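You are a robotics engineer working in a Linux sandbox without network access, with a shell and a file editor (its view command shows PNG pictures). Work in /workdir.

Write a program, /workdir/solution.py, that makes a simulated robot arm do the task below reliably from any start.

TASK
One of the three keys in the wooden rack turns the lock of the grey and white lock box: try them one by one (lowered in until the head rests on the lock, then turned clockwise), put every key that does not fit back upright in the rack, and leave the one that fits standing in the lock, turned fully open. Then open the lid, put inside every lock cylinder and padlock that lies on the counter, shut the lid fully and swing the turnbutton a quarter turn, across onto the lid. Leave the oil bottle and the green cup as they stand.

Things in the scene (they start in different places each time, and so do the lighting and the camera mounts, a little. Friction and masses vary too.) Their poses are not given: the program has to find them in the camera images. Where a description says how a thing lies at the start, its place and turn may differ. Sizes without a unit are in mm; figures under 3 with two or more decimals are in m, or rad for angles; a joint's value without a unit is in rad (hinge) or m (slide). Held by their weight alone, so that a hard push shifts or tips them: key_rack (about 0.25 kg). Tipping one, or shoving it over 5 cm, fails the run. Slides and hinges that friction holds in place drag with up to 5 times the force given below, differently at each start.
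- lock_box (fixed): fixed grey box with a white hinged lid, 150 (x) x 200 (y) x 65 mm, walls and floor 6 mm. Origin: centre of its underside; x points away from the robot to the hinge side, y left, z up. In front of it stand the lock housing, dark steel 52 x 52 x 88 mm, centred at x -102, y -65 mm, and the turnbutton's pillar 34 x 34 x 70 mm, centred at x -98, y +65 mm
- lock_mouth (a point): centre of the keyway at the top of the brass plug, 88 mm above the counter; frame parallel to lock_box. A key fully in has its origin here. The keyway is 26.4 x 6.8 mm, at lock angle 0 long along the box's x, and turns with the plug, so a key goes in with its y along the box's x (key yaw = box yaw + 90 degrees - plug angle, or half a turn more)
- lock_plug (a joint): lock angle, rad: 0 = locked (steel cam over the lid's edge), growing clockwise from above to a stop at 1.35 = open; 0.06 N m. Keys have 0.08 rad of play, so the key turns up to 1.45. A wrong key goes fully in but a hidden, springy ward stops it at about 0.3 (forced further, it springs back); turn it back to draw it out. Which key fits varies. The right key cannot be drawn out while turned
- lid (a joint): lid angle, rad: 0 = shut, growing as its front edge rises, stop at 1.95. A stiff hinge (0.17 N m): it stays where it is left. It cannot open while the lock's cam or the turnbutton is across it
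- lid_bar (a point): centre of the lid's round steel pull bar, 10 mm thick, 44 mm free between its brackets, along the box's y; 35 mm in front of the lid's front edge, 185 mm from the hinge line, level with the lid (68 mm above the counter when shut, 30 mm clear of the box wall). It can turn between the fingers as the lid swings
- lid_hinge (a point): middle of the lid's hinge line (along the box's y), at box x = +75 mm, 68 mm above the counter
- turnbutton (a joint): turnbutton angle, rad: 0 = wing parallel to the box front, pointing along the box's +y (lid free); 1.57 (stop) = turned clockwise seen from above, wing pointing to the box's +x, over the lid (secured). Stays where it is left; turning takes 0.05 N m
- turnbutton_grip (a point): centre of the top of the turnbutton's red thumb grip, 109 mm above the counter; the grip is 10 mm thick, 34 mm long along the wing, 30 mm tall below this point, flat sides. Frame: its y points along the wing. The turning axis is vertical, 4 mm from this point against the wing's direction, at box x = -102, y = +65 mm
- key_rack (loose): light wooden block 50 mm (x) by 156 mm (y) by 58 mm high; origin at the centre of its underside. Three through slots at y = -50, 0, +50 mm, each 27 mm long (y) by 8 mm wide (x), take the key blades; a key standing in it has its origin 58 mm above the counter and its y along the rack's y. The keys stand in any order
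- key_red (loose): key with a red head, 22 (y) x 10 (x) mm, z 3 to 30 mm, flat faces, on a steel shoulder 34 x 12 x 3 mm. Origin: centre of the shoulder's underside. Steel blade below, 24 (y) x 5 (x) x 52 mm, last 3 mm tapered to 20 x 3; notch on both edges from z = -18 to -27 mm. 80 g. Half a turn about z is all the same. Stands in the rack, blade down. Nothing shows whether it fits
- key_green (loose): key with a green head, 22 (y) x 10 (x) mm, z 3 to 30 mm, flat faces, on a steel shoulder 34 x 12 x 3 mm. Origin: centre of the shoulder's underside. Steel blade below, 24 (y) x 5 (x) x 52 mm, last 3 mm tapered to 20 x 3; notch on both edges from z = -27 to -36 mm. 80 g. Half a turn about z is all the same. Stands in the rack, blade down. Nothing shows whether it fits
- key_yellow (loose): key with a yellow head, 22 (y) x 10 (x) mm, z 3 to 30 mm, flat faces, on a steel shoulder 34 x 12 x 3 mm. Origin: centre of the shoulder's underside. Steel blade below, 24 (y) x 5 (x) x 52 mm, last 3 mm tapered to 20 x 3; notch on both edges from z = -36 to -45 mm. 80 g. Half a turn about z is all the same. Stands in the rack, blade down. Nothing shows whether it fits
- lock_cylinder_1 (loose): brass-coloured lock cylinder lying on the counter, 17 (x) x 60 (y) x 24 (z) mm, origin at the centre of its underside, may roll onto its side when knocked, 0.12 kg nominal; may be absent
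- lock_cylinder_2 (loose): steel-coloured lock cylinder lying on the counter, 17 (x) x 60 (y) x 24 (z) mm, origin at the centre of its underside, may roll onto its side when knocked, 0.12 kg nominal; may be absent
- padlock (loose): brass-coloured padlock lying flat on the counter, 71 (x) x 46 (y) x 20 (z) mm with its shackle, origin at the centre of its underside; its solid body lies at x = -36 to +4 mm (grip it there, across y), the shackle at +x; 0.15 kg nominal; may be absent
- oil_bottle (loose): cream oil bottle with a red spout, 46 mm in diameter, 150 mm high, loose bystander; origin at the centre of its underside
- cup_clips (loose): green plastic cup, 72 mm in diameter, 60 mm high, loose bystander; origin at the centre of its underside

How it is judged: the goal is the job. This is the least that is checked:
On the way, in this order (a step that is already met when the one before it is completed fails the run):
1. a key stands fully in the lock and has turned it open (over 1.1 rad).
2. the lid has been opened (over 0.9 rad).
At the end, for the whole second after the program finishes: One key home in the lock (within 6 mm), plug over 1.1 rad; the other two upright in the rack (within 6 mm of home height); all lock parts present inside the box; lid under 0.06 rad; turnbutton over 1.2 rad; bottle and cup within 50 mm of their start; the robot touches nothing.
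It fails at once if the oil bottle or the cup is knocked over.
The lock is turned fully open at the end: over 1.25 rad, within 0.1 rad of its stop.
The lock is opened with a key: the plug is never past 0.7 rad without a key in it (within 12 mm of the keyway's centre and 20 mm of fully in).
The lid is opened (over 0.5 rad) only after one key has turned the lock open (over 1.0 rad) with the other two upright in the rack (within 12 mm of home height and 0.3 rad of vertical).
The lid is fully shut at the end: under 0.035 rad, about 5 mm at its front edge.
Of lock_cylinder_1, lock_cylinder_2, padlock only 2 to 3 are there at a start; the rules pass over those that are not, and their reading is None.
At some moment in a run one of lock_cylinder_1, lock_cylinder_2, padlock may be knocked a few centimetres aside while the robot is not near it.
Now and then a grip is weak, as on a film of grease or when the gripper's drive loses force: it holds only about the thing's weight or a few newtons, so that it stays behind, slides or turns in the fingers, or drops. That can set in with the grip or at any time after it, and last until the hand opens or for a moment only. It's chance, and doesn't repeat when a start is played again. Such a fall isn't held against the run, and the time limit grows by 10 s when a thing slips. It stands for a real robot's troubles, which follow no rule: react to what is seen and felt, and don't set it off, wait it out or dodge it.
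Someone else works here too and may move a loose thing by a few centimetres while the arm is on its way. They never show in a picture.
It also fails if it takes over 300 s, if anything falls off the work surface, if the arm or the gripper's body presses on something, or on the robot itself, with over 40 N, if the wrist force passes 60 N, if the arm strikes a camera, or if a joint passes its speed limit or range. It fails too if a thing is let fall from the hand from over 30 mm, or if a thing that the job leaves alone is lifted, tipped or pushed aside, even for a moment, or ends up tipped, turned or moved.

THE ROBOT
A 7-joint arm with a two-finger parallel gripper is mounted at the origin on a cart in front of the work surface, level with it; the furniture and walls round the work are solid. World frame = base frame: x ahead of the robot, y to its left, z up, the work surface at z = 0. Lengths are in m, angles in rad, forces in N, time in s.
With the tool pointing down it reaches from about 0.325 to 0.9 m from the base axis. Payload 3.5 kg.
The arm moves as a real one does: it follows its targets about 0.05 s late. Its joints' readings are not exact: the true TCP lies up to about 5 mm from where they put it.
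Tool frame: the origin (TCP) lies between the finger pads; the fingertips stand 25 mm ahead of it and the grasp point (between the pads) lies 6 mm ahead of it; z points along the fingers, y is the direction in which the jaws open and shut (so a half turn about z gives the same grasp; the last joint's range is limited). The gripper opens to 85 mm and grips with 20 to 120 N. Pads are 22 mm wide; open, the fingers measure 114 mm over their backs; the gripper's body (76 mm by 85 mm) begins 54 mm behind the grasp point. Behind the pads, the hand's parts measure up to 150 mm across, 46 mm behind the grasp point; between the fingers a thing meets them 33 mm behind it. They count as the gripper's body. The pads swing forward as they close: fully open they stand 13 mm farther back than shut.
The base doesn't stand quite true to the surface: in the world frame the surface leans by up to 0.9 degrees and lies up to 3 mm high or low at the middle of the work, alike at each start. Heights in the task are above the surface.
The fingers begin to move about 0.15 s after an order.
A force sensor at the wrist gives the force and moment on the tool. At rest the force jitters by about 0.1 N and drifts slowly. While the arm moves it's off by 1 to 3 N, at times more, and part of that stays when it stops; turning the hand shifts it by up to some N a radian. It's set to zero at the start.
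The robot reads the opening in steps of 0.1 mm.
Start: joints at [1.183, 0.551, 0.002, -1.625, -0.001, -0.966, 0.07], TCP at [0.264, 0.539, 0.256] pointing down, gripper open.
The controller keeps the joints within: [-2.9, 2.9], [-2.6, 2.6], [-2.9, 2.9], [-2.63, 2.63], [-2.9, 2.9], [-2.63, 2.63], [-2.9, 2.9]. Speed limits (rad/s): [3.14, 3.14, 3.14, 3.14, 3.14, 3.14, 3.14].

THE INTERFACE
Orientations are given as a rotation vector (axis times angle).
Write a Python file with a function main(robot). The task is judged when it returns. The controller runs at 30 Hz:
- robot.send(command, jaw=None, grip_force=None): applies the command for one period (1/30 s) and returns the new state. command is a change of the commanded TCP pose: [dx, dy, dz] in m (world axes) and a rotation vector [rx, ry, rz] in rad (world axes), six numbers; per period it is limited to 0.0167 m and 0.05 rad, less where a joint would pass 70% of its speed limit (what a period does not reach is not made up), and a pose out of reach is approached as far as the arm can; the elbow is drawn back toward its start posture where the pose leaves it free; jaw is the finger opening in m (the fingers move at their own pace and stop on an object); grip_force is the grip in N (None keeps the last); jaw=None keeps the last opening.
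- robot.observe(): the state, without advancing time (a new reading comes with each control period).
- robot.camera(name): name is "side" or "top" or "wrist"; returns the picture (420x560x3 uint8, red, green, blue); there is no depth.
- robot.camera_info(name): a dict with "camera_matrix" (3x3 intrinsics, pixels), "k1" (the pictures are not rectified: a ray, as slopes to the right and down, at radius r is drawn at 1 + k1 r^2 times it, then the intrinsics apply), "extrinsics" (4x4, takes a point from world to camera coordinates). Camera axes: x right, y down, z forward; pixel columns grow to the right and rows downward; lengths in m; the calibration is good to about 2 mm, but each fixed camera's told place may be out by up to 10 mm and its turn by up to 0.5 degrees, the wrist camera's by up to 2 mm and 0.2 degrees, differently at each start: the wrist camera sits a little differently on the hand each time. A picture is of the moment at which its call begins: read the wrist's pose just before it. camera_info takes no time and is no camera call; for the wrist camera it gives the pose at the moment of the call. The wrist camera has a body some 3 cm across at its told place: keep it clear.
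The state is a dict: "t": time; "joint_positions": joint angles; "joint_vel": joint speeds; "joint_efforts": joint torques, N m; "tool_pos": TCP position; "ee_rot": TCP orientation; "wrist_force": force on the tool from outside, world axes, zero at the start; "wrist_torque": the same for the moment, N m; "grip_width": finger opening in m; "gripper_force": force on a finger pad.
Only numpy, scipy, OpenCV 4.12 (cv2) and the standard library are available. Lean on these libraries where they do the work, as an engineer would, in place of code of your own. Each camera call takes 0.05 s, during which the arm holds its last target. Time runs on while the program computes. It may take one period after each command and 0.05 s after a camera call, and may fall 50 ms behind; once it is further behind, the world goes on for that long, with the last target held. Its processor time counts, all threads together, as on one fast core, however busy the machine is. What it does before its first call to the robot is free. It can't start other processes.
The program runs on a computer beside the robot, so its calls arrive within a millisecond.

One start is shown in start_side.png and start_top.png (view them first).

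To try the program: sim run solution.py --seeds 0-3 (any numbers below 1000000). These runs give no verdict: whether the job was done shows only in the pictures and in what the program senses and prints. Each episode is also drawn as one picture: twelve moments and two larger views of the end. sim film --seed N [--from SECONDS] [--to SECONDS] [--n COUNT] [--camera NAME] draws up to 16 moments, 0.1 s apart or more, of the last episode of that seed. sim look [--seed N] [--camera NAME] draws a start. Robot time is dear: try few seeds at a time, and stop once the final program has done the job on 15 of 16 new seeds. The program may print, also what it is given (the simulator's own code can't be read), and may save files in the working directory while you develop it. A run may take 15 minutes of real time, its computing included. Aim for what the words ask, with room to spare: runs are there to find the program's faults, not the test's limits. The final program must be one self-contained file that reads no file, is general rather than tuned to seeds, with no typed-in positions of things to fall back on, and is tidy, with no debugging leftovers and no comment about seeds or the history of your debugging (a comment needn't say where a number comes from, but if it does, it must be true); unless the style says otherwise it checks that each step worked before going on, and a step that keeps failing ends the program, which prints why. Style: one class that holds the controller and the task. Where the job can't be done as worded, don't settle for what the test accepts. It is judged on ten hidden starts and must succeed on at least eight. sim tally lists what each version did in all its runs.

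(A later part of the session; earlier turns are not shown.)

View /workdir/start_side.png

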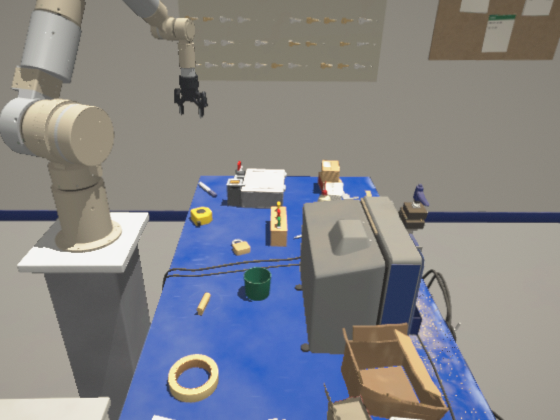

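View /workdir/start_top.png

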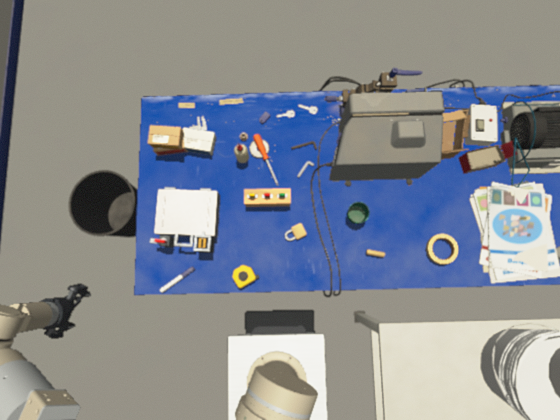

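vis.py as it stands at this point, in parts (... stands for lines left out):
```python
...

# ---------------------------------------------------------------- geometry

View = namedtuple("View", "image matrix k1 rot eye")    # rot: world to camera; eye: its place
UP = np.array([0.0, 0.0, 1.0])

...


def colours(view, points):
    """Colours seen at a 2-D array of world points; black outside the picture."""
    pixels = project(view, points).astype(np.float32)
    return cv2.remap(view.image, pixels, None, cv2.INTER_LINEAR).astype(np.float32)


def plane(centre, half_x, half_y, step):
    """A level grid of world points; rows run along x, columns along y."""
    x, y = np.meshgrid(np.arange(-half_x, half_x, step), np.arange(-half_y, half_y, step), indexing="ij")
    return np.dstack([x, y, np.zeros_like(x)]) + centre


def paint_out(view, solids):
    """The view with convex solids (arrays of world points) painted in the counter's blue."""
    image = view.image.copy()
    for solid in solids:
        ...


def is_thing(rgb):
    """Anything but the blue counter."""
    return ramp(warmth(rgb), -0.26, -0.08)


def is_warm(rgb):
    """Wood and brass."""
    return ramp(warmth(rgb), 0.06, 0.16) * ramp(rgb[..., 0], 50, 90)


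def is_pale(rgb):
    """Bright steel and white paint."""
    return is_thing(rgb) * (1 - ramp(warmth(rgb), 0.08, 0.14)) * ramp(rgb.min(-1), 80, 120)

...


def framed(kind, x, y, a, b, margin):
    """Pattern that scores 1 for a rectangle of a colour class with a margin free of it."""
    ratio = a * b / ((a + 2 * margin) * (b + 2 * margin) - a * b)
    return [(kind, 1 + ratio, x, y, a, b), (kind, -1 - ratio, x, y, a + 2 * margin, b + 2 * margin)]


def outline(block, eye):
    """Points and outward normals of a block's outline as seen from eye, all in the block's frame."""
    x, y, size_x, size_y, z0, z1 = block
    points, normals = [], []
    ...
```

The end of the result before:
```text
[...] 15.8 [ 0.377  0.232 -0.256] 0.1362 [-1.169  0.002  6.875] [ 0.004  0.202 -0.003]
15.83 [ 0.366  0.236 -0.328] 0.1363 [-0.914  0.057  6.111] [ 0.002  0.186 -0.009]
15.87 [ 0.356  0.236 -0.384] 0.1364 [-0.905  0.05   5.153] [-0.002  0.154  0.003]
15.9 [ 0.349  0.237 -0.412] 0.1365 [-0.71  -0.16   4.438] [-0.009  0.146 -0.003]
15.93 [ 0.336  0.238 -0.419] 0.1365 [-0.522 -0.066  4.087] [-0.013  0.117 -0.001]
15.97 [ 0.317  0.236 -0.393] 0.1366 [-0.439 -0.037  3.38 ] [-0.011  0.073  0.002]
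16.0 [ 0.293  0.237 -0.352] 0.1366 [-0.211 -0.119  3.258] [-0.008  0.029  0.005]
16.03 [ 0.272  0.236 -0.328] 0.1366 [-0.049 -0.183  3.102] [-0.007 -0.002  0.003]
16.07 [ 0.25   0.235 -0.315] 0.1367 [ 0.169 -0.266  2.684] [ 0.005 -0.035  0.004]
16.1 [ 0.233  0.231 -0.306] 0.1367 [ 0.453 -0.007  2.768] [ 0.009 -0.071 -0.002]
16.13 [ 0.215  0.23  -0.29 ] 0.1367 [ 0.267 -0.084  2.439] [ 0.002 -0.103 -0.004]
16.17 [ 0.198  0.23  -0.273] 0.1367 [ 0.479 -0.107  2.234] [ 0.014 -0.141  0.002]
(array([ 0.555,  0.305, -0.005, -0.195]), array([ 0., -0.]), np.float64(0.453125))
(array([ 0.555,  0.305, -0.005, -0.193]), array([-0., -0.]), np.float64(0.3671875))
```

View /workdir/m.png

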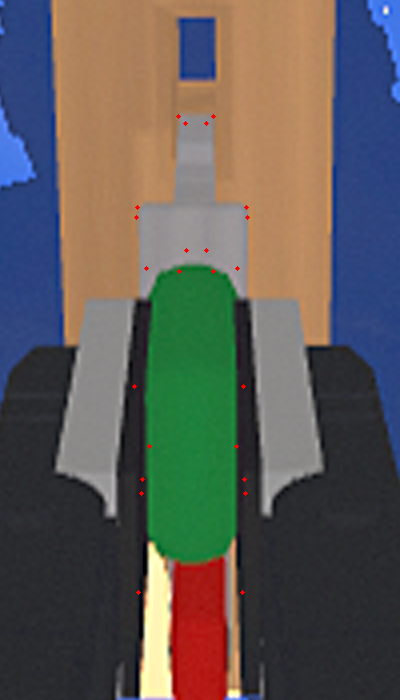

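```bash
cd /workdir; cat > head.py <<'E'
"""Lock box job: find the key that fits, open the lid, stow the lock parts, shut and secure the lid.

The top camera finds things roughly, the wrist camera measures them before each grip, and the
wrist's force sensor guides every contact. Units are m, rad, N and s.
"""
from collections import namedtuple

import cv2
import numpy as np
from scipy.optimize import least_squares
from scipy.spatial import cKDTree
from scipy.spatial.transform import Rotation

PERIOD = 1 / 30
TRIES = 5                     # failures of one step before the job is given up

# The hand
FINGERTIP = 0.025             # ahead of the TCP with the jaws shut
JAW_OPEN = 0.085
GRIP_FORCE = 80.0
WRIST_TURN = 2.55             # how far the hand's yaw may stray from the arm's azimuth
CRASH_FORCE = 22.0

# Blocks are (x, y, size x, size y, bottom, top) in their owner's frame.
LID = (0, 0, 0.150, 0.200, 0.065, 0.071)
BOX_BODY = (0, 0, 0.150, 0.200, 0, 0.071)
HOUSING = (-0.102, -0.065, 0.052, 0.052, 0, 0.088)
PILLAR = (-0.098, 0.065, 0.034, 0.034, 0, 0.070)
RACK = (0, 0, 0.050, 0.156, 0, 0.058)
KEY_HEAD = (0, 0, 0.010, 0.022, 0.003, 0.030)
THUMB_GRIP = (0, 0.004, 0.010, 0.034, 0.079, 0.109)

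LOCK_MOUTH = (-0.102, -0.065, 0.088)
BUTTON_AXIS = (-0.102, 0.065, 0)
HINGE = (0.075, 0, 0.068)
BAR_RADIUS = 0.185
LID_OPEN = 1.8
BUTTON_STOP = 1.57
SLOTS = (0.05, 0.0, -0.05)
BLADE = 0.052
KEY_HOLD = 0.032              # TCP above the origin of a held key
KEY_PLAY = 0.08
KEY_OPEN = 1.45               # key angle with the plug at its stop
KEY_LEVER = 0.23              # from the force sensor to the blade of a held key
KEY_CARRY = 0.205             # TCP heights at which the load clears the rack and the box
PART_CARRY = 0.16

View = namedtuple("View", "image matrix k1 rot eye")      # rot: world to camera; eye: its place
Part = namedtuple("Part", "name centre yaw width")        # yaw: along the part, across the grip
UP = np.array([0.0, 0.0, 1.0])


# ---------------------------------------------------------------- geometry
# A thing's pose is (x, y, z, yaw). The hand's is (x, y, z, yaw, roll, pitch): yaw is the heading
# of the camera's side of the hand; with roll and pitch at zero the fingers point down.

def wrap(angle, period=2 * np.pi):
    return (angle + period / 2) % period - period / 2


def heading(yaw):
    return np.array([np.cos(yaw), np.sin(yaw), 0.0])


def axes(yaw):
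    return np.array([heading(yaw), heading(yaw + np.pi / 2), UP])


def place(pose, points):
    """World coordinates of points given in a thing's frame."""
    return np.asarray(points, float) @ axes(pose[3]) + pose[:3]


def local(pose, points):
    return (np.asarray(points, float) - pose[:3]) @ axes(pose[3]).T


def frame(pose, point, turn=0.0):
    """The pose of a frame set at a point of a thing and turned against it."""
    return np.r_[place(pose, point), pose[3] + turn]


def corners(block, margin=0.0):
    x, y, size_x, size_y, bottom, top = block
    return np.array([[x + i * (size_x / 2 + margin), y + j * (size_y / 2 + margin), z]
                     for i in (-1, 1) for j in (-1, 1) for z in (bottom, top)])


def hand_pose(position, yaw, roll=0.0, pitch=0.0):
    return np.r_[position[:3], yaw, roll, pitch]


def hand_rotation(pose):
    return Rotation.from_euler("ZXY", [pose[3], np.pi + pose[4], pose[5]])


def hand_envelope(jaw):
    """Points on the outside of the fingers, the hand, the wrist and the camera, in the tool frame."""
    half = jaw / 2
    sections = [(0.0, 0.011, half + 0.009), (0.015, 0.011, half + 0.012), (0.030, 0.014, half + 0.016),
                (0.046, 0.020, half + 0.033), (0.060, 0.020, half + 0.034), (0.075, 0.038, max(half + 0.033, 0.06)),
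                (0.095, 0.038, 0.070), (0.150, 0.045, 0.045), (0.250, 0.055, 0.055)]
    points = [[i * x, j * y, FINGERTIP - back] for back, x, y in sections
              for i in (-1, 0, 1) for j in (-1, 0, 1) if i or j]
    return np.array(points + [[0.092, j * 0.018, -0.1] for j in (-1, 1)])


def lid_points(points, angle):
    """Box coordinates of points given on the shut lid, with the lid at an angle."""
    return Rotation.from_euler("y", angle).apply(np.asarray(points, float) - HINGE) + HINGE


def project(view, points):
    cam = (points - view.eye) @ view.rot.T
    slope = cam[..., :2] / np.maximum(cam[..., 2:], 1e-3)
    slope = slope * (1 + view.k1 * np.minimum((slope ** 2).sum(-1, keepdims=True), 4.0))
    return slope * np.diag(view.matrix)[:2] + view.matrix[:2, 2]


def in_picture(view, points):
    pixels = project(view, points)
    return ((pixels > 2) & (pixels < np.array(view.image.shape[1::-1]) - 3)).all(-1)


def colours(view, points):
    """Colours seen at a 2-D array of world points; black outside the picture."""
    return cv2.remap(view.image, project(view, points).astype(np.float32), None, cv2.INTER_LINEAR).astype(np.float32)


def plane(centre, half_x, half_y, step):
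    """A level grid of world points; rows run along x, columns along y."""
    x, y = np.meshgrid(*(np.arange(-round(h / step), round(h / step) + 1) * step for h in (half_x, half_y)),
                       indexing="ij")
    return np.dstack([x, y, np.zeros_like(x)]) + centre[:3]


def silhouette(view, solid):
    return cv2.convexHull(np.rint(project(view, solid)).astype(np.int32))


def paint_out(view, solids):
    """The view with convex solids (arrays of world points) painted in the counter's blue."""
    image = view.image.copy()
    for solid in solids:
        cv2.fillConvexPoly(image, silhouette(view, solid), (50, 80, 190))
    return view._replace(image=image)


# ---------------------------------------------------------------- colour classes, each from 0 to 1

def ramp(value, low, high):
    return np.clip((value - low) / (high - low), 0, 1)


def warmth(rgb):
    return (rgb[..., 0] - rgb[..., 2]) / (rgb[..., 0] + rgb[..., 2] + 20)


def is_thing(rgb):
    """Anything but the blue counter."""
    return np.maximum(ramp(warmth(rgb), -0.26, -0.08), ramp(rgb[..., 1] - rgb[..., 2], -10, 10))


def is_warm(rgb):
    """Wood and brass."""
    return ramp(warmth(rgb), 0.06, 0.16) * ramp(rgb[..., 0], 50, 90)


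def is_pale(rgb):
    """Bright steel and white paint."""
    return is_thing(rgb) * (1 - ramp(warmth(rgb), 0.08, 0.14)) * ramp(rgb.min(-1), 80, 120)


def is_white(rgb):
    return is_pale(rgb) * ramp(rgb.min(-1), 100, 230)


def is_red(rgb):
    return ramp((rgb[..., 0] - rgb[..., 1:].max(-1)) / (rgb[..., 0] + 20), 0.3, 0.55)


def is_green(rgb):
    return ramp((rgb[..., 1] - rgb[..., ::2].max(-1)) / (rgb[..., 1] + 20), 0.15, 0.35)


def is_yellow(rgb):
    return ramp((rgb[..., 1] - rgb[..., 2]) / (rgb[..., 0] + 20), 0.52, 0.66) * (1 - is_green(rgb))


KEYS = {"red": is_red, "green": is_green, "yellow": is_yellow}


# ---------------------------------------------------------------- finding things in pictures

def framed(kind, size_x, size_y, margin):
    """Pattern that scores 1 for a rectangle of a colour class with a margin free of it."""
    outer = (size_x + 2 * margin, size_y + 2 * margin)
    weight = 1 / (1 - size_x * size_y / np.prod(outer))
    return [(kind, weight, 0, 0, size_x, size_y), (kind, -weight, 0, 0, *outer)]


BOX_PATTERN = framed(is_white, 0.150, 0.200, 0.015) + [(is_warm, 0.4, -0.102, -0.065, 0.034, 0.022),
                                                       (is_red, 0.6, -0.106, 0.072, 0.024, 0.040)]
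RACK_PATTERN = framed(is_warm, 0.050, 0.156, 0.012)


def match_pattern(view, grid, pattern, yaws):
    """Best place on the grid, yaw and score for a pattern of (colour class, weight, x, y, size x, size y)."""
    step = grid[1, 0, 0] - grid[0, 0, 0]
    rgb = colours(view, grid)
    layers = {kind: kind(rgb).astype(np.float32) for kind, *_ in pattern}
    radius = max(np.hypot(abs(x) + a / 2, abs(y) + b / 2) for _, _, x, y, a, b in pattern) + step
    offsets = plane(np.zeros(3), radius, radius, step)
    best = (None, None, -np.inf)
    for yaw in yaws:
        own = offsets @ axes(yaw).T
        kernels = dict.fromkeys(layers, 0)
        for kind, weight, x, y, a, b in pattern:
            inside = (ramp(a / 2 - abs(own[..., 0] - x), -step / 2, step / 2)
                      * ramp(b / 2 - abs(own[..., 1] - y), -step / 2, step / 2))
            kernels[kind] = kernels[kind] + weight * inside / inside.sum()
        score = sum(cv2.filter2D(layers[k], -1, kernels[k], borderType=cv2.BORDER_CONSTANT) for k in layers)
        cell = np.unravel_index(score.argmax(), score.shape)
        if score[cell] > best[2]:
            best = (grid[cell], yaw, score[cell])
    return best


def best_solid(view, kind, solids):
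    """Index of the solid whose silhouette best matches a colour class, and its overlap from 0 to 1."""
    hulls = [silhouette(view, solid) for solid in solids]
    low = np.maximum(np.vstack(hulls).min(0)[0] - 4, 0)
    high = np.maximum(np.vstack(hulls).max(0)[0] + 5, low + 1)
    seen = kind(view.image[low[1]:high[1], low[0]:high[0]].astype(np.float32))
    if not seen.size:
        return 0, 0.0
    overlaps = []
    for hull in hulls:
        mask = cv2.fillConvexPoly(np.zeros(seen.shape, np.float32), hull - low, 1.0)
        overlaps.append((mask * seen).sum() / max(np.maximum(mask, seen).sum(), 1))
    return int(np.argmax(overlaps)), max(overlaps)


def outline(block, eye):
    """Points and outward normals of a block's outline as seen from eye, all in the block's frame."""
    x, y, size_x, size_y, bottom, top = block
    points, normals = [], []
    for quarter in range(4):
        normal = heading(quarter * np.pi / 2)
        depth, length = (size_y, size_x) if quarter % 2 else (size_x, size_y)
        middle = np.array([x, y, top]) + normal * depth / 2
        if (eye - middle) @ normal > 0:
            middle[2] = bottom
        along = np.linspace(-0.42, 0.42, 16) * length
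        points.append(middle + np.outer(along, np.cross(UP, normal)))
        normals.append(np.tile(normal, (len(along), 1)))
    return np.vstack(points), np.vstack(normals)


def find_edges(view, kind, points, normals, reach):
    """Where a colour class ends near each outline point: (found, offset along the normal)."""
    offsets = np.arange(-reach - 0.002, reach + 0.002, 0.0003)
    rays = points[:, None] + normals[:, None] * offsets[:, None]
    kernel = np.r_[np.ones(6), 0, -np.ones(6)][None] / 6
    drop = cv2.filter2D(kind(colours(view, rays)).astype(np.float32), -1, kernel, borderType=cv2.BORDER_REPLICATE)
    peak = (drop * (1 - 0.2 * np.abs(offsets) / reach)).argmax(1)
    strength = drop[np.arange(len(points)), peak]
    weight = np.maximum(drop - strength[:, None] / 2, 0) * (np.abs(offsets - offsets[peak, None]) < 0.002) + 1e-9
    return in_picture(view, rays[:, [0, -1]]).all(1) & (strength > 0.5), weight @ offsets / weight.sum(1)


def fit_blocks(views, kind, blocks, pose, slack, mounts=None):
    """Refine a thing's pose until the outlines of its blocks meet the edges of a colour class.

    slack says how far x, y, z and yaw may be out. Given mounts, the hand's rotation in each view,
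    the camera's offset across the hand is solved for as well. Returns the pose, that offset and
    the share of the outline that was found in place.
    """
    start = np.r_[pose, 0, 0]
    slack = np.r_[slack, [0.003 if mounts else 1e-6] * 2]
    mounts = mounts or [np.eye(3)] * len(views)
    guess = start.copy()

    def misfit(p, rows):
        gaps = (place(p, rows[:, :3]) * rows[:, 3:6]).sum(1) - rows[:, 6] - rows[:, 7:] @ p[4:]
        return np.r_[gaps, 0.0005 * (p - start) / slack]

    for reach in (0.012, 0.006, 0.003, 0.002):
        rows, total = [], 0
        for view, mount in zip(views, mounts):
            shifted = view._replace(eye=view.eye + mount[:, :2] @ guess[4:])
            for block in blocks:
                own, own_normals = outline(block, local(guess, shifted.eye))
                points, normals = place(guess, own), own_normals @ axes(guess[3])
                found, offset = find_edges(shifted, kind, points, normals, reach)
                # A seen edge spans a plane through the eye, in which the outline point has to lie.
                across = np.cross(points + normals * offset[:, None] - shifted.eye, np.cross(UP, normals))
                across /= np.linalg.norm(across, axis=1, keepdims=True)
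                rows.append(np.c_[own, across, across @ view.eye, across @ mount[:, :2]][found])
                total += len(own)
        fit = least_squares(misfit, guess, loss="cauchy", f_scale=reach / 5, x_scale=slack, max_nfev=15,
                            args=(np.vstack(rows),))
        guess = fit.x
    return guess[:4], guess[4:], np.sum(np.abs(fit.fun[:-6]) < 0.001) / total


def cut_necks(mask, grid, neck):
    size = 2 * int(neck / (grid[1, 0, 0] - grid[0, 0, 0]) / 2) + 1
    disc = cv2.getStructuringElement(cv2.MORPH_ELLIPSE, (size, size))
    return cv2.morphologyEx(mask.astype(np.uint8), cv2.MORPH_OPEN, disc)


def blobs(mask, grid, neck):
    """(centre, yaw of the long side, length, width, fill) of each blob that is thicker than neck."""
    step = grid[1, 0, 0] - grid[0, 0, 0]
    for contour in cv2.findContours(cut_necks(mask, grid, neck), cv2.RETR_EXTERNAL, cv2.CHAIN_APPROX_SIMPLE)[0]:
        (column, row), (a, b), degrees = cv2.minAreaRect(contour)
        yaw = np.pi / 2 * (a > b) - np.radians(degrees)
        yield (grid[0, 0] + np.array([row, column, 0]) * step, yaw, (max(a, b) + 1) * step, (min(a, b) + 1) * step,
               cv2.contourArea(contour) / max(a * b, 1))


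def find_parts(view, grid):
    """The lock cylinders and padlocks on a grid laid at half their height."""
    rgb = colours(view, grid)
    parts = []
    for metal, kind in (("brass", is_warm), ("steel", is_pale)):
        for centre, yaw, length, width, fill in blobs(kind(rgb) > 0.5, grid, 0.010):
            if 0.054 < length < 0.076 and 0.014 < width < 0.031 and fill > 0.77:
                parts.append(Part(metal + " cylinder", centre, yaw, 0.024 if width > 0.0235 else 0.017))
            elif metal == "brass" and 0.042 < length < 0.060 and 0.035 < width < 0.055 and fill > 0.8:
                sides = yaw + np.arange(4) * np.pi / 2
                beside = plane(np.array([0.036, 0, 0]), 0.010, 0.016, 0.002)
                steel = [is_pale(colours(view, place(np.r_[centre, side], beside))).mean() for side in sides]
                if max(steel) > 0.2:
                    parts.append(Part("padlock", centre, sides[np.argmax(steel)], 0.046))
    return parts


def find_obstacles(view, grid, counter):
    """Outline points (x, y, height) of all that stands on the counter, taken to be a bit taller than wide."""
    step = grid[1, 0, 0] - grid[0, 0, 0]
    on_counter = cv2.fillConvexPoly(np.zeros(grid.shape[:2], np.uint8),
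                                    np.rint((counter - grid[0, 0, :2]) / step)[:, ::-1].astype(np.int32), 1)
    mask = cut_necks((is_thing(colours(view, grid)) > 0.5) & in_picture(view, grid) & (on_counter > 0), grid, 0.012)
    thickness = 2 * step * cv2.distanceTransform(np.pad(mask, 1), cv2.DIST_L2, 3)[1:-1, 1:-1]
    count, labels = cv2.connectedComponents(mask)
    found = [np.zeros((0, 3))]
    for label in range(1, count):
        rim = grid[(labels == label) & (thickness < 3 * step)]
        rim[:, 2] += min(1.3 * thickness[labels == label].max(), 0.3)
        found.append(rim)
    return np.vstack(found)


def clearance(points, obstacles):
    """Least gap between hand points and obstacles, sideways or above them."""
    gap = 0.05
    for height in np.unique(obstacles[:, 2]):
        sideways = cKDTree(obstacles[obstacles[:, 2] == height, :2]).query(points[:, :2])[0]
        gap = min(gap, np.maximum(sideways, points[:, 2] - height).min())
    return gap
E
cat > body.py <<'E'


class LockBoxJob:
    """The controller and the task. A step that goes wrong raises RuntimeError and is tried again."""

    def __init__(self, robot):
        self.robot = robot
        self.state = robot.observe()
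        self.goal = hand_pose(self.state["tool_pos"], self.yaw)
        self.commanded = Rotation.from_rotvec(self.state["ee_rot"])
        self.zero = np.zeros(6)             # wrist reading that counts as no contact
        self.jaw = JAW_OPEN
        self.camera_shift = {"wrist": np.zeros(3), "top": np.zeros(3)}     # in the tool and the world frame
        self.box = self.rack = self.counter = None
        self.key_marks = None               # picture rows of the head of a freshly gripped key

    def say(self, text):
        print(f"[{self.state['t']:5.1f} s] {text}")

    # ------------------------------------------------------------ sensing

    @property
    def position(self):
        return np.asarray(self.state["tool_pos"])

    @property
    def rotation(self):
        return Rotation.from_rotvec(self.state["ee_rot"]).as_matrix()

    @property
    def yaw(self):
        return np.arctan2(self.rotation[1, 0], self.rotation[0, 0])

    @property
    def width(self):
        return self.state["grip_width"]

    @property
    def wrench(self):
        return np.r_[self.state["wrist_force"], self.state["wrist_torque"]] - self.zero

    def tare(self):
        readings = []
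        for _ in range(4):
            self.step()
            readings.append(self.wrench)
        self.zero = self.zero + np.mean(readings, 0)

    def look(self, camera="wrist"):
        self.state = self.robot.observe()
        info = self.robot.camera_info(camera)
        shift = self.rotation @ self.camera_shift[camera] if camera == "wrist" else self.camera_shift[camera]
        image = np.ascontiguousarray(self.robot.camera(camera))
        rot, origin = np.asarray(info["extrinsics"])[:3, :3], np.asarray(info["extrinsics"])[:3, 3]
        return View(image, np.asarray(info["camera_matrix"]), info["k1"], rot, shift - rot.T @ origin)

    def hand_solids(self):
        """The fingers and the palm as the wrist camera has them in its picture."""
        half = self.width / 2
        blocks = [(0, 0, 0.080, 0.150, -0.070, -0.045)]
        for side in (-1, 1):
            blocks += [(0, side * (half + 0.007), 0.028, 0.020, -0.030, FINGERTIP + 0.002),
                       (0, side * (half + 0.018), 0.044, 0.042, -0.070, -0.010)]
        return [corners(block) @ self.rotation.T + self.position for block in blocks]

    # ------------------------------------------------------------ moving

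    def step(self, goal=None, trim=np.zeros(3)):
        """One control period toward a hand pose; trim shifts the command without changing the goal."""
        goal = self.goal if goal is None else np.array(goal, float)
        rotation = hand_rotation(goal)
        command = np.r_[goal[:3] - self.goal[:3] + trim, (rotation * self.commanded.inv()).as_rotvec()]
        self.state = self.robot.send(command, jaw=self.jaw, grip_force=GRIP_FORCE)
        self.goal, self.commanded = goal, rotation

    def wait(self, seconds):
        for _ in range(round(seconds / PERIOD)):
            self.step()

    def move(self, goal, speed=0.3, turn_speed=1.0):
        """Go to a hand pose through free space, at about the given mean speeds."""
        start, before = self.goal, self.wrench
        way = goal - start
        seconds = max(np.linalg.norm(way[:3]) / speed, 1.15 * np.linalg.norm(way[3:]) / turn_speed,
                      2.0 * np.sqrt(np.linalg.norm(way[:3])), 0.2)
        for u in np.linspace(0, 1, int(seconds / PERIOD) + 2)[1:]:
            self.step(start + way * u * u * (3 - 2 * u))
            push = self.wrench[:3] - before[:3]
            if np.linalg.norm(push) > CRASH_FORCE and push @ way[:3] < 0:
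                self.step(np.r_[self.position - 0.004 * way[:3] / np.linalg.norm(way[:3]), self.goal[3:]])
                self.wait(0.3)
                raise RuntimeError("the hand ran into something")

    def settle(self):
        """Let the arm come to rest and take out what it falls short of the goal."""
        self.wait(0.3)
        for _ in range(4):
            error = self.goal[:3] - self.position
            if np.linalg.norm(error) < 0.0004:
                return
            self.step(trim=np.clip(error, -0.005, 0.005) * 0.8)
            self.wait(0.2)
        if np.linalg.norm(self.goal[:3] - self.position) > 0.004:
            raise RuntimeError("the arm cannot reach its goal")

    def rise(self, height, speed=0.3):
        if self.goal[2] < height:
            self.move(np.r_[self.goal[:2], height, self.goal[3:]], speed)

    def travel(self, goal, height, speed=0.3):
        """Go to a hand pose, crossing at no less than the given height, and come to rest there."""
        self.rise(height, speed)
        self.move(np.r_[goal[:2], max(goal[2], height), goal[3:]], speed)
        if goal[2] < height:
            self.move(goal, speed)
        self.settle()

    def touch(self, direction, distance, force, speed=0.02):
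        """Creep along a direction until something pushes back with the given force; True if it did."""
        for _ in range(int(distance / speed / PERIOD) + 1):
            self.step(self.goal + np.r_[direction * speed * PERIOD, 0, 0, 0])
            if -self.wrench[:3] @ direction > force:
                self.step(np.r_[self.goal[:3] + direction * ((self.position - self.goal[:3]) @ direction),
                                self.goal[3:]])
                return True
        return False

    def lower_to(self, height, what):
        """Come straight down to a height with nothing in the way."""
        self.tare()
        if self.touch(-UP, self.goal[2] - height, 7.0, 0.04):
            self.rise(self.goal[2] + 0.01)
            raise RuntimeError(f"the fingers struck something on the way to the {what}")
        self.move(np.r_[self.goal[:2], height, self.goal[3:]])

    def set_jaw(self, opening):
        """Move the fingers and wait until they stand still."""
        self.jaw = opening
        self.wait(0.3)
        for _ in range(15):
            before = self.width
            self.wait(0.1)
            if abs(self.width - before) < 0.0003:
                return

    def grip(self, what, least, most):
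        self.set_jaw(0.0)
        if not least < self.width < most:
            raise RuntimeError(f"the fingers shut to {1000 * self.width:.0f} mm, which is not the {what}")

    def holding(self):
        return self.jaw == 0 and self.width > 0.004

    def let_go(self, gap=0.018):
        if self.jaw == 0:
            self.set_jaw(min(self.width + gap, JAW_OPEN))

    def retry(self, what, attempt):
        """Repeat attempt until it returns something other than None."""
        failures, reason = 0, "it did not stay done"
        for _ in range(2 * TRIES):
            try:
                result = attempt()
                if result is not None:
                    return result
            except RuntimeError as trouble:
                failures, reason = failures + 1, trouble
                self.say(f"{what}: {trouble}")
                if failures == TRIES:
                    break
        raise TimeoutError(f"could not {what}: {reason}")

    # ------------------------------------------------------------ the survey

    def spot_rack(self, view):
        """The rack's rough pose in a top view."""
        middle = np.array([0.55, 0, 0.058])
        centre, yaw, score = match_pattern(view, plane(middle, 0.25, 0.5, 0.004), RACK_PATTERN,
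                                           np.arange(-1.57, 1.57, 0.08))
        if score < 0.4:
            raise RuntimeError("the top camera does not show the rack")
        return np.r_[centre[:2], 0, yaw]

    def survey(self):
        """Find the counter, the rack and the box; measure the box and the cameras' offsets on it."""
        top = self.look("top")
        reach = plane(np.array([0.6, 0, 0]), 0.4, 0.7, 0.005)
        blue = cut_necks(is_thing(colours(top, reach)) < 0.1, reach, 0.02) > 0
        blue = cv2.erode(blue.astype(np.uint8), np.ones((7, 7), np.uint8)) > 0
        self.counter = cv2.convexHull(reach[blue][:, :2].astype(np.float32))[:, 0]
        self.rack = self.spot_rack(top)
        centre, yaw, score = match_pattern(top, reach + LID[5] * UP, BOX_PATTERN, np.arange(-0.7, 0.71, 0.07))
        if score < 0.8:
            raise RuntimeError("the top camera does not show the box")
        rough = fit_blocks([top], is_pale, [LID], np.r_[centre[:2], 0, yaw], [0.01, 0.01, 1e-4, 0.1])[0]

        # Seen from three sides, the box also gives away where the wrist camera sits on the hand.
        box, views, mounts = rough, [], []
        for turn, point in ((np.pi / 2, (-0.06, -0.04, 0.25)), (0, (-0.06, -0.03, 0.27)), (0, (-0.14, -0.065, 0.17)),
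                            (-np.pi / 2, (-0.102, -0.02, 0.17))):
            self.travel(hand_pose(place(box, point), box[3] + turn), 0.16)
            views.append(self.look())
            mounts.append(self.rotation)
            if len(views) == 1:
                centre, yaw, _ = match_pattern(views[0], plane(place(box, LOCK_MOUTH), 0.05, 0.05, 0.001),
                                               framed(is_warm, 0.032, 0.022, 0.006), [box[3]])
                box = box + np.r_[centre - place(box, LOCK_MOUTH), 0]
        box, shift, share = fit_blocks(views, is_thing, [LID, HOUSING], box, [0.02, 0.02, 0.01, 0.1], mounts)
        if share < 0.3:
            raise RuntimeError("the box does not match its outline in the wrist camera")
        self.box = box
        self.camera_shift["wrist"][:2] += shift
        self.camera_shift["top"] += box[:3] - rough[:3]
        self.say(f"box at {box.round(4)}, camera offset {shift.round(4)}, outline {share:.2f}")
        return True

    def view_rack(self):
        """Look down on the rack and measure it afresh, since it is loose."""
        for _ in range(4):
            self.travel(hand_pose(place(self.rack, (0, -0.01, KEY_CARRY)), self.rack[3] + np.pi / 2), KEY_CARRY - 0.01)
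            view = self.look()
            centre, yaw, _ = match_pattern(view, plane(place(self.rack, (0, 0, RACK[5])), 0.16, 0.16, 0.003),
                                           RACK_PATTERN, self.rack[3] + np.arange(-0.6, 0.61, 0.06))
            rack, _, share = fit_blocks([view], is_warm, [RACK], np.r_[centre[:2], self.rack[2], yaw],
                                        [0.02, 0.02, 0.002, 0.1])
            moved = np.linalg.norm(rack[:2] - self.rack[:2]) > 0.02 or abs(rack[3] - self.rack[3]) > 0.15
            self.rack = rack
            if share > 0.5 and not moved:
                return view
        raise RuntimeError("the rack does not match its outline in the wrist camera")

    # ------------------------------------------------------------ the keys
    # A seat is the pose of a key that is home in a slot or in the lock, with its yaw along the blade's width.

    def slot_seat(self, slot):
        return frame(self.rack, (0, slot, RACK[5]), np.pi / 2)

    def lock_seat(self, angle=0.0):
        return frame(self.box, LOCK_MOUTH, -angle)

    @staticmethod
    def head_at(seat):
        return place(frame(seat, (0, 0, 0), np.pi / 2), corners(KEY_HEAD))

    def keys_in_rack(self):
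        """The slot of each key that stands in the rack."""
        view = self.view_rack()
        found = {}
        for colour, kind in KEYS.items():
            overlaps = [best_solid(view, kind, [self.head_at(self.slot_seat(slot))])[1] for slot in SLOTS]
            if max(overlaps) > 0.5:
                found[colour] = SLOTS[np.argmax(overlaps)]
        return found

    def key_in_lock(self, colour):
        """The angle of the key if it stands in the lock, else None."""
        near = min((0, KEY_OPEN), key=lambda angle: abs(self.lock_seat(angle)[3] - self.goal[3]))
        seat = self.lock_seat(near)
        self.travel(hand_pose(place(seat, (-0.05, 0, 0.08)), seat[3]), 0.16)
        view = self.look()
        angles = np.arange(-0.2, 1.7, 0.02)
        best, overlap = best_solid(view, KEYS[colour], [self.head_at(self.lock_seat(angle)) for angle in angles])
        self.say(f"DBG key in lock {angles[best]:.2f} {overlap:.2f}")
        return angles[best] if overlap > 0.5 else None

    def head_rows(self, colour):
        """First and last picture row of the held key's head, between the fingers."""
        view = self.look()
        column, row = np.rint(project(view, self.position + 0.015 * self.rotation[:, 2])).astype(int)
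        strip = KEYS[colour](view.image[:, column - 3:column + 4].astype(np.float32)).mean(1)
        labels = cv2.connectedComponents((strip[:, None] > 0.3).astype(np.uint8))[1][:, 0]
        near = labels[row - 30:row + 10]
        if not near.any():
            raise RuntimeError("the key is not between the fingers")
        rows = np.flatnonzero(labels == np.bincount(near[near > 0]).argmax())
        return np.array([rows[0] + 1 - strip[rows[0] - 1:rows[0] + 1].sum(),
                         rows[-1] - 1 + strip[rows[-1]:rows[-1] + 2].sum()]), view

    def key_in_hand(self, colour):
        """How far the key has slid toward the fingertips, and pitched, since it was gripped."""
        if not self.holding():
            raise RuntimeError("the key slipped out of the fingers")
        rows, view = self.head_rows(colour)
        ends = np.array([[0.011, 0, -0.003], [-0.008, 0, -0.028]])      # the head's outline from the key's origin

        def expected(slip):
            return project(view, self.key_points(ends, *slip) @ self.rotation.T + self.position)[:, 1]

        shift = rows - self.key_marks + expected((0, 0))
        slip = least_squares(lambda p: np.r_[expected(p) - shift, 5 * p[1]], [0, 0], x_scale=[0.01, 0.3]).x
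        self.say(f"DBG key in hand {rows.round(1)} {self.key_marks.round(1)} {slip.round(4)}")
        return slip if np.abs(rows - self.key_marks).max() > 1 else np.zeros(2)

    @staticmethod
    def key_points(points, slide, pitch):
        """Tool coordinates of points on a held key that slid and pitched about the middle of the pinched face."""
        pivot = np.array([0, 0, (KEY_HOLD - KEY_HEAD[5] + slide + FINGERTIP) / 2])
        return Rotation.from_euler("y", pitch).apply(np.add(points, (0, 0, KEY_HOLD + slide)) - pivot) + pivot

    def grip_key(self, colour, seat):
        self.jaw = 0.035
        self.travel(hand_pose(place(seat, (0, 0, KEY_HOLD + 0.035)), seat[3]), 0.16)
        self.lower_to(seat[2] + KEY_HOLD, "key")
        self.settle()
        self.grip("key's head", 0.007, 0.0115)
        self.key_marks = self.head_rows(colour)[0]

    def slide_key(self, distance, force, speed):
        """Raise or lower the key, giving way sideways to the walls round its blade; True if it is stopped."""
        sign = np.sign(distance)
        for _ in range(int(abs(distance) / speed / PERIOD) + 1):
            wrench = self.wrench
            side = np.array([-wrench[4], wrench[3]]) / KEY_LEVER        # far less noisy than the force reading
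            side -= np.clip(side, -0.06, 0.06)
            self.step(self.goal + PERIOD * np.r_[np.clip(0.003 * side, -0.008, 0.008), sign * speed, 0, 0, 0])
            if -sign * self.wrench[2] > force:
                self.step(np.r_[self.goal[:2], self.position[2], self.goal[3:]])
                return True
        return False

    def draw_key(self):
        """Pull the gripped key out of its seat, wriggling it free if it catches."""
        clear = self.goal[2] + BLADE + 0.004
        self.tare()
        for nudge in (0.001, -0.002, 0.003, -0.004, 0):
            if not self.slide_key(clear - self.goal[2], 6.0, 0.04):
                return
            self.say("DBG caught on the way out")
            self.move(self.goal + np.r_[heading(self.goal[3]) * nudge - 0.002 * UP, 0, 0, 0])
        raise RuntimeError("the key is stuck")

    def insert_key(self, colour, seat):
        """Lower the held key into a seat until its head rests there."""
        slide, pitch = self.key_in_hand(colour)
        home = hand_pose(seat, seat[3], 0, -pitch)
        home[:3] -= hand_rotation(home).apply(self.key_points((0, 0, 0), slide, pitch))
        self.travel(home + np.r_[(BLADE + 0.008) * UP, 0, 0, 0], self.goal[2], 0.2)
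        self.tare()
        for along, across in ((-1, 0), (1, 0), (0, 1), (0, -1), (-2, 0), (2, 0), (0, 2), (0, -2), (0, 0)):
            stopped = self.slide_key(home[2] - 0.012 - self.goal[2], 4.0, 0.025)
            if not self.holding():
                raise RuntimeError("the key slipped out of the fingers")
            left = self.position[2] - home[2]
            if left > 0.004 or not stopped:
                left -= self.key_in_hand(colour)[0] - slide
            self.say(f"DBG insert {stopped} left {left:.4f} off {(self.goal - home)[:2].round(4)}")
            if left < 0.005:
                return
            nudge = 0.002 * np.array([along, across, 0]) @ axes(seat[3])
            if left > BLADE - 0.008:
                self.rise(self.goal[2] + 0.004)
                self.move(np.r_[home[:2] + 1.5 * nudge[:2], self.goal[2:]])
            else:
                self.move(self.goal + np.r_[0.7 * nudge + 0.003 * UP, 0, 0, 0])
        self.slide_key(home[2] + BLADE + 0.01 - self.goal[2], 8.0, 0.04)
        raise RuntimeError("the key does not go in")

    def twist(self, axis, yaw, limit, speed=0.5):
        """Turn the hand about an upright axis until a yaw, or until limit(yaw, torque) says it is blocked."""
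        sign = np.sign(yaw - self.goal[3])
        while sign * (yaw - self.goal[3]) > 1e-6:
            turn = sign * min(speed * PERIOD, abs(yaw - self.goal[3]))
            self.step(np.r_[axis + (self.goal[:3] - axis) @ axes(turn), self.goal[3] + turn, self.goal[4:]])
            if limit(self.yaw, -sign * self.wrench[5]):
                return True
        return False

    def turn_key(self):
        """Turn the seated key clockwise; True if it opens the lock, False if the ward stops it."""
        self.move(self.goal + np.r_[0.0007 * UP, 0, 0, 0])
        self.tare()
        start, width = self.box[3] - self.goal[3], self.width
        drag = []

        def blocked(yaw, torque):
            angle = self.box[3] - yaw
            self.trace.append((angle, torque, self.width, *self.wrench[:5]))
            if angle < max(start, 0) + 0.22:
                drag.append(torque)
                return torque > 0.65
            return torque > max(drag[-4:], default=0) + 0.3

        self.trace = []
        stopped = self.twist(self.goal[:3], self.box[3] - KEY_OPEN - 0.12, blocked, 0.4)
        angle = self.box[3] - self.yaw
        print(np.array(self.trace)[::2, :2].round(2).tolist())
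        self.say(f"DBG turn {stopped} {angle:.2f}")
        if stopped and angle > KEY_OPEN - 0.1:
            self.twist(self.goal[:3], self.goal[3] + 0.05, lambda *_: False)
            return True
        if stopped and angle < 0.7 and self.width < width + 0.001:
            return False
        raise RuntimeError(f"the key's turn ended unclear at {angle:.2f} rad")

    def turn_key_back(self):
        """Bring the plug to its locked stop and the key to the middle of its play."""
        self.twist(self.goal[:3], self.box[3] + KEY_PLAY, lambda yaw, torque: torque > 0.55)
        self.twist(self.goal[:3], self.box[3], lambda *_: False)
        self.wait(0.2)

    def return_key(self, colour, slot):
        self.view_rack()
        self.insert_key(colour, self.slot_seat(slot))
        self.let_go()

    def try_key(self, colour, slot):
        """Try one key. True once it is seen standing open in the lock, False once it is seen back in the rack."""
        fits = None

        def attempt():
            nonlocal fits, slot
            if self.holding() and self.goal[2] > self.lock_seat()[2] + KEY_HOLD + BLADE - 0.035:
                return self.return_key(colour, slot)
            self.let_go()
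            self.jaw = 0.06
            at_lock = np.linalg.norm(self.position[:2] - self.lock_seat()[:2]) < 0.05
            angle = self.key_in_lock(colour) if at_lock else None
            racked = self.keys_in_rack() if angle is None else {}
            if angle is None and colour not in racked and not at_lock:
                angle = self.key_in_lock(colour)

            if angle is not None:
                if fits and angle > KEY_OPEN - 0.17:
                    return True
                self.grip_key(colour, self.lock_seat(angle))
            elif colour in racked:
                if fits is False:
                    return False
                slot = racked[colour]
                self.grip_key(colour, self.slot_seat(slot))
                self.draw_key()
                self.key_in_hand(colour)
                self.travel(hand_pose(np.r_[self.lock_seat()[:2], KEY_CARRY], self.box[3]), KEY_CARRY - 0.01)
                self.insert_key(colour, self.lock_seat())
            else:
                return self.stand_key_up(colour, slot)

            if fits is not False:
                fits = self.turn_key()
                self.say(f"the {colour} key {'fits' if fits else 'does not fit'}")
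            if fits:
                return self.let_go()
            self.turn_key_back()
            self.draw_key()
            self.key_in_hand(colour)
            return self.return_key(colour, slot)

        return self.retry(f"try the {colour} key", attempt)

    def stand_key_up(self, colour, slot):
        raise TimeoutError("key lost")

    def unlock(self):
        def all_keys():
            found = self.keys_in_rack()
            if len(found) < len(KEYS):
                raise RuntimeError(f"the rack shows only these keys: {list(found)}")
            return found

        for colour, slot in sorted(self.retry("find the keys", all_keys).items(), key=lambda item: -item[1]):
            if self.try_key(colour, slot):
                return
        raise TimeoutError("none of the keys turns the lock")

    # ------------------------------------------------------------ the lid

    def bar_at(self, angle):
        """Hand pose that holds the pull bar with the lid at an angle."""
        bar = place(self.box, lid_points((HINGE[0] - BAR_RADIUS, 0, HINGE[2]), angle))
        return hand_pose(bar + 0.004 * UP, self.box[3] + np.pi / 2)

    def swing_lid(self, start, end):
        """Take the pull bar and lead it round the hinge, giving way to any force across the arc."""
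        self.jaw = 0.032
        hold = self.bar_at(start)
        self.travel(hold + np.r_[0.04 * UP, 0, 0, 0], 0.31 if start > 0.2 else 0.17)
        self.lower_to(hold[2], "pull bar")
        self.tare()
        self.grip("pull bar", 0.005, 0.014)
        give = np.zeros(3)
        self.trace = []
        for u in np.linspace(0, 1, int((abs(end - start) / 0.45 + 0.5) / PERIOD)):
            angle = start + (end - start) * u * u * (3 - 2 * u)
            along = np.array([np.sin(angle), 0, np.cos(angle)]) @ axes(self.box[3])
            force = self.wrench[:3]
            across = force - along * (force @ along)
            give += 0.0007 * PERIOD * (across - np.clip(across, -2, 2))
            self.step(self.bar_at(angle) + np.r_[give, 0, 0, 0])
            self.trace.append((angle, force @ along, *across, *(1000 * give), 1000 * self.width, *(1000 * (self.position - self.goal[:3]))))
            if not self.holding():
                raise RuntimeError("the pull bar slipped out of the fingers")
            if np.linalg.norm(force) > 25:
                break
        print(np.array(self.trace)[::12].round(2))
        self.wait(0.2)
        self.let_go()
        self.rise(self.goal[2] + 0.04)

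    def lid_angle(self):
        self.jaw = JAW_OPEN
        self.travel(hand_pose(place(self.box, (0, 0, 0.35)), self.box[3] + np.pi / 2), 0.31)
        self.look()

    def press_lid(self):
        """Press the lid's front edge down with the fingertips and check the height at which it stops."""
        shut = place(self.box, (-0.06, 0, LID[5] + FINGERTIP))
        self.jaw = 0.004
        self.travel(hand_pose(shut + 0.03 * UP, self.box[3] + np.pi / 2), 0.14)
        self.tare()
        stopped = self.touch(-UP, 0.04, 12.0, 0.015)
        gap = self.position[2] - shut[2]
        self.say(f"DBG lid gap {gap:.4f}")
        self.rise(0.16)
        if not stopped or gap > 0.004:
            raise RuntimeError(f"the lid stays {1000 * gap:.0f} mm open")

    # ------------------------------------------------------------ the lock parts

    def fixtures(self, rack):
        """The open box and the rack as convex solids, each with a small margin."""
        blocks = [BOX_BODY, HOUSING, PILLAR, (*BUTTON_AXIS[:2], 0.03, 0.08, 0.07, 0.11)]
        solids = [place(self.box, corners(block, 0.004)) for block in blocks]
        solids.append(place(self.box, lid_points(corners((-0.02, 0, 0.19, 0.2, 0.06, 0.076), 0.004), LID_OPEN)))
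        return solids + [place(rack, corners(RACK, 0.005)), place(rack, corners((0, 0, 0.012, 0.134, 0.058, 0.09), 0.003))]

    def counter_height(self, point):
        """The counter's height near a point, from the heights at which the box and the rack stand."""
        between = self.box[:3] - self.rack[:3]
        return self.rack[2] + np.clip(between[2] / between[1], -0.016, 0.016) * (point[1] - self.rack[1])

    def scan_counter(self):
        """Get the arm out of the top camera's way; returns its view and the parts within reach."""
        self.jaw = JAW_OPEN
        self.rise(0.19)
        if local(self.box, self.position)[0] > -0.04:
            self.move(hand_pose(place(self.box, (-0.06, local(self.box, self.position)[1], self.goal[2])), self.goal[3]))
        self.travel(hand_pose(place(self.box, (-0.1, 0.14, 0.22)), np.clip(self.goal[3], -0.5, 2.0)), 0.19)
        top = self.look("top")
        self.rack[[0, 1, 3]] = self.spot_rack(top)[[0, 1, 3]]
        grid = plane(np.array([0.55, 0, 0.012]), 0.27, 0.65, 0.002)
        parts = find_parts(paint_out(top, self.fixtures(self.rack)), grid)
        return top, [part for part in parts if np.hypot(*part.centre[:2]) < 0.85
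                     and cv2.pointPolygonTest(self.counter, tuple(part.centre[:2]), True) > -0.015]

    def obstacles_round(self, view, part, hidden=()):
        size = (0.016, 0, 0.074, 0.046) if part.name == "padlock" else (0, 0, 0.062, part.width)
        own = place(np.r_[part.centre, part.yaw], corners((*size, -0.012, 0.012), 0.005))
        grid = plane(part.centre - 0.012 * UP, 0.3, 0.3, 0.003)
        return find_obstacles(paint_out(view, [own, *hidden]), grid, self.counter)

    def plan_grip(self, part, obstacles, yaws):
        """The hand pose across a part that keeps best clear of its neighbours, leaning if it has to."""
        jaw = part.width + 0.014
        envelope = hand_envelope(jaw)
        leans = (0, -0.1, 0.1, -0.2, 0.2) + (() if part.name == "padlock" else (-0.35, 0.35))
        best = (-np.inf, None)
        for rank, yaw in enumerate(yaws):
            for lean in leans:
                pose = hand_pose(part.centre, yaw, lean)
                rotation = hand_rotation(pose)
                # The hand's axis runs through the part, and the lower fingertip is just off the counter.
                lowest = rotation.apply(envelope)[:, 2].min()
                pose[:3] -= rotation.apply(UP) * (-lowest - 0.010) / np.cos(lean)
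                gap = clearance(rotation.apply(envelope) + pose[:3], obstacles)
                score = min(gap, 0.015) - 0.015 * abs(lean) - 0.002 * rank
                if score > best[0]:
                    best = (score, pose, gap)
        self.say(f"DBG plan {best[1].round(3)} gap {best[2]:.4f}")
        return best[1], jaw

    def pick_part(self, top, part):
        """Measure a part from close by and grip it; returns it as last seen."""
        azimuth = np.arctan2(part.centre[1], part.centre[0])
        yaws = [azimuth + wrap(part.yaw + turn - azimuth) for turn in (0, np.pi)]
        if part.name != "padlock":
            yaws.sort(key=lambda yaw: abs(yaw - azimuth))
        around = self.obstacles_round(top, part)
        yaw = self.plan_grip(part, around, [yaw for yaw in yaws if abs(yaw - azimuth) < WRIST_TURN])[0][3]
        self.move(hand_pose(place(self.box, (-0.08, -0.15, 0.2)), np.clip(yaw, self.goal[3] - 0.8, self.goal[3] + 0.8)))
        for _ in range(4):
            centre = np.r_[part.centre[:2], self.counter_height(part.centre) + 0.012]
            self.travel(hand_pose(centre + 0.13 * UP, yaw), 0.14)
            view, hand = self.look(), self.hand_solids()
            seen = find_parts(paint_out(view, hand + self.fixtures(self.rack)), plane(centre, 0.12, 0.12, 0.001))
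            seen = [other for other in seen if other.name == part.name]
            if not seen:
                raise RuntimeError(f"the {part.name} is not where the top camera showed it")
            part = min(seen, key=lambda other: np.linalg.norm(other.centre - centre))
            self.say(f"DBG {part}")
            turn = wrap(part.yaw - yaw, np.pi)
            yaw += turn
            if abs(yaw - azimuth) > WRIST_TURN + 0.1:
                raise RuntimeError(f"the {part.name} has been turned out of the wrist's range")
            if np.linalg.norm(part.centre - centre) < 0.012 and abs(turn) < 0.15:
                break
        around = np.vstack([around[around[:, 2] > 0.2], self.obstacles_round(view, part, hand)])
        pose, self.jaw = self.plan_grip(part, around, [yaw])
        ahead = hand_rotation(pose).apply(UP)
        self.travel(pose - np.r_[0.04 * ahead, 0, 0, 0], 0)
        self.tare()
        self.touch(ahead, 0.028, 5.0, 0.04) or self.touch(ahead, 0.026, 4.0)
        short = (pose[:3] - self.position) @ ahead
        self.say(f"DBG short {short:.4f}")
        if short > 0.008:
            raise RuntimeError(f"a finger landed on top of something beside the {part.name}")
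        self.move(self.goal - np.r_[0.004 * ahead, 0, 0, 0])
        self.grip(part.name, *((0.036, 0.050) if part.name == "padlock" else (0.010, 0.029)))
        return part

    def stow_part(self, part, spot):
        """Carry the gripped part into the box and set it down at a spot (x, y, turn of the hand)."""
        x, y, turn = spot
        for waypoint in (np.r_[self.goal[:2], PART_CARRY, self.goal[3:]],
                         hand_pose(place(self.box, (-0.03, -0.17, PART_CARRY)), self.box[3] + turn),
                         hand_pose(place(self.box, (x, y, PART_CARRY - 0.02)), self.box[3] + turn)):
            if not self.holding():
                raise RuntimeError(f"the {part.name} slipped out of the fingers")
            self.move(waypoint, 0.25)
        self.settle()
        floor = self.box[2] + 0.006 + FINGERTIP
        self.tare()
        if self.holding() and not self.touch(-UP, self.goal[2] - floor - 0.02, 5.0, 0.06):
            self.touch(-UP, 0.03, 4.0)
        self.say(f"DBG set down {self.position[2] - floor:.4f} {self.width}")
        if self.holding() and self.position[2] - floor > 0.05:
            self.rise(PART_CARRY)
            raise RuntimeError(f"the {part.name} caught on the box's rim")
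        self.let_go(0.012)
        self.rise(0.15)

    def stow_parts(self):
        ends = [(-0.003, 0.054, np.pi / 2), (-0.003, -0.054, np.pi / 2)]

        def attempt():
            self.let_go(0.012)
            top, parts = self.scan_counter()
            self.say(f"on the counter: {[part.name for part in parts]}")
            if not parts:
                return True
            # The padlock needs room for the fingers on both sides, so it goes in first, in the middle.
            part = self.pick_part(top, max(parts, key=lambda part: (part.name == "padlock", part.centre[1])))
            if part.name == "padlock":
                shackle_ahead = abs(wrap(part.yaw - self.goal[3])) < np.pi / 2
                self.stow_part(part, (-0.025 if shackle_ahead else -0.008, 0, 0))
            else:
                self.stow_part(part, ends[0])
                ends.reverse()
            return None

        self.retry("stow the lock parts", attempt)

    # ------------------------------------------------------------ the turnbutton

    def button_angle(self):
        self.jaw = 0.04
        self.travel(hand_pose(place(self.box, np.add(BUTTON_AXIS, (0, 0, 0.19))) - 0.05 * heading(self.goal[3]), self.goal[3]), 0.17)
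        angles = np.arange(-0.2, 1.8, 0.02)
        grips = [place(frame(self.box, BUTTON_AXIS, -angle), corners(THUMB_GRIP)) for angle in angles]
        best, overlap = best_solid(self.look(), is_red, grips)
        self.say(f"DBG button {angles[best]:.2f} {overlap:.2f}")
        if overlap < 0.5:
            raise RuntimeError("the turnbutton is not to be seen")
        return angles[best]

    def set_button(self, target, tolerance):
        def attempt():
            self.let_go()
            angle = self.button_angle()
            if abs(angle - target) < tolerance:
                return True
            hold = frame(frame(self.box, BUTTON_AXIS, -angle), (0, THUMB_GRIP[1], THUMB_GRIP[5] + 0.003), np.pi / 2)
            self.jaw = 0.03
            self.travel(hand_pose(hold[:3] + 0.035 * UP, hold[3]), 0.16)
            self.lower_to(hold[2], "turnbutton")
            self.grip("turnbutton", 0.007, 0.014)
            self.tare()
            beyond = 0.03 * np.sign(target - angle)
            self.twist(place(self.box, BUTTON_AXIS), self.box[3] + np.pi / 2 - target - beyond,
                       lambda yaw, torque: torque > 0.7)
            self.say(f"DBG {self.wrench.round(2)} {self.box[3] + np.pi / 2 - self.yaw}")
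            self.wait(0.15)
            return self.let_go()

        self.retry("turn the turnbutton", attempt)

    # ------------------------------------------------------------ the job

    def run(self):
        try:
            self.retry("find the box", self.survey)
            self.unlock()
            self.swing_lid(0, LID_OPEN)
            self.lid_angle()
            self.stow_parts()
            self.swing_lid(LID_OPEN, 0.02)
            self.press_lid()
            self.set_button(BUTTON_STOP, 0.12)
            self.say("done")
        except TimeoutError as reason:
            self.say(f"stopped: {reason}")


def main(robot):
    LockBoxJob(robot).run()
E
cat > devtail.py <<'E'

import pickle, os, traceback
np.set_printoptions(precision=4,suppress=True,linewidth=200)
class Dev(LockBoxJob):
    def __init__(s,r):
        s.log=[];s.shots=[];super().__init__(r)
    def step(s,*a,**k):
        super().step(*a,**k); s.log.append(dict(s.state,goal=s.goal,jaw=s.jaw))
    def look(s,camera='wrist'):
        v=super().look(camera); s.shots.append((s.state['t'],camera,traceback.extract_stack(limit=2)[0].name,tuple(v),dict(s.state),None if s.box is None else s.box.copy(),None if s.rack is None else s.rack.copy())); return v
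def main(robot):
    j=Dev(robot)
    try: j.run()
    finally:
        n='d/run_%04d.pkl'%int(j.box[0]*1e4 if j.box is not None else 0); print(n)
        pickle.dump((j.log,j.shots),open(n,'wb'))
E
cat > mk.sh <<'E'
cat head.py body.py > solution.py; cat solution.py devtail.py > dev.py
E
sh mk.sh; sim run dev.py --seeds 0
```

```text
seed 0: stopped at 30.41 s: the force at the wrist passed 60 N (30.41 s, 0.24 s of it while the program computed)
  peaks (forces smoothed over 0.04 s; joint_speed as a share of its limit): {'wrist_N': 60.8, 'joint_speed': 0.48}
  printed:
    [  8.6 s] box at [ 0.5545  0.3041 -0.0045 -0.1934], camera offset [0.0017 0.0007], outline 0.57
    [ 18.9 s] DBG key in hand [254.1 327.8] [254.1 327.9] [ 0.    -0.001]
    [ 21.7 s] DBG key in hand [254.1 327.7] [254.1 327.9] [ 0.0001 -0.0033]
    [ 23.4 s] DBG key in hand [254.1 327.7] [254.1 327.9] [ 0.0001 -0.0036]
    [ 23.4 s] DBG insert True left 0.0495 off [-0. -0.]
    [ 24.2 s] DBG key in hand [254.1 327.7] [254.1 327.9] [ 0.0001 -0.0058]
    [ 24.2 s] DBG insert True left 0.0495 off [-0.003   0.0006]
    [ 24.9 s] DBG key in hand [254.1 327.9] [254.1 327.9] [ 0.     -0.0003]
    [ 24.9 s] DBG insert True left 0.0525 off [ 0.003  -0.0006]
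    [ 25.7 s] DBG key in hand [254.2 327.9] [254.1 327.9] [ 0.     -0.0032]
    [ 25.7 s] DBG insert True left 0.0501 off [0.0005 0.0029]
    [ 26.4 s] DBG key in hand [254.2 327.7] [254.1 327.9] [ 0.0001 -0.0063]
    [ 26.4 s] DBG insert True left 0.0533 off [-0.0006 -0.003 ]
    [ 27.2 s] DBG key in hand [254.2 327.7] [254.1 327.9] [ 0.0001 -0.0061]
    [ 27.2 s] DBG insert True left 0.0525 off [-0.0059  0.0012]
    [ 27.9 s] DBG key in hand [254.1 327.9] [254.1 327.9] [ 0.     -0.0003]
    [ 27.9 s] DBG insert True left 0.0528 off [ 0.006  -0.0012]
    [ 28.7 s] DBG key in hand [254.2 327.9] [254.1 327.9] [-0.     -0.0035]
    [ 28.7 s] DBG insert True left 0.0531 off [0.0011 0.0059]
    [ 29.2 s] try the green key: the hand ran into something
    [ 29.7 s] try the green key: the hand ran into something
    [ 30.1 s] try the green key: the hand ran into something
    d/run_5544.pkl
seed 0 drawn, picture: /workdir/pics/film_24_0.png
1 run
```

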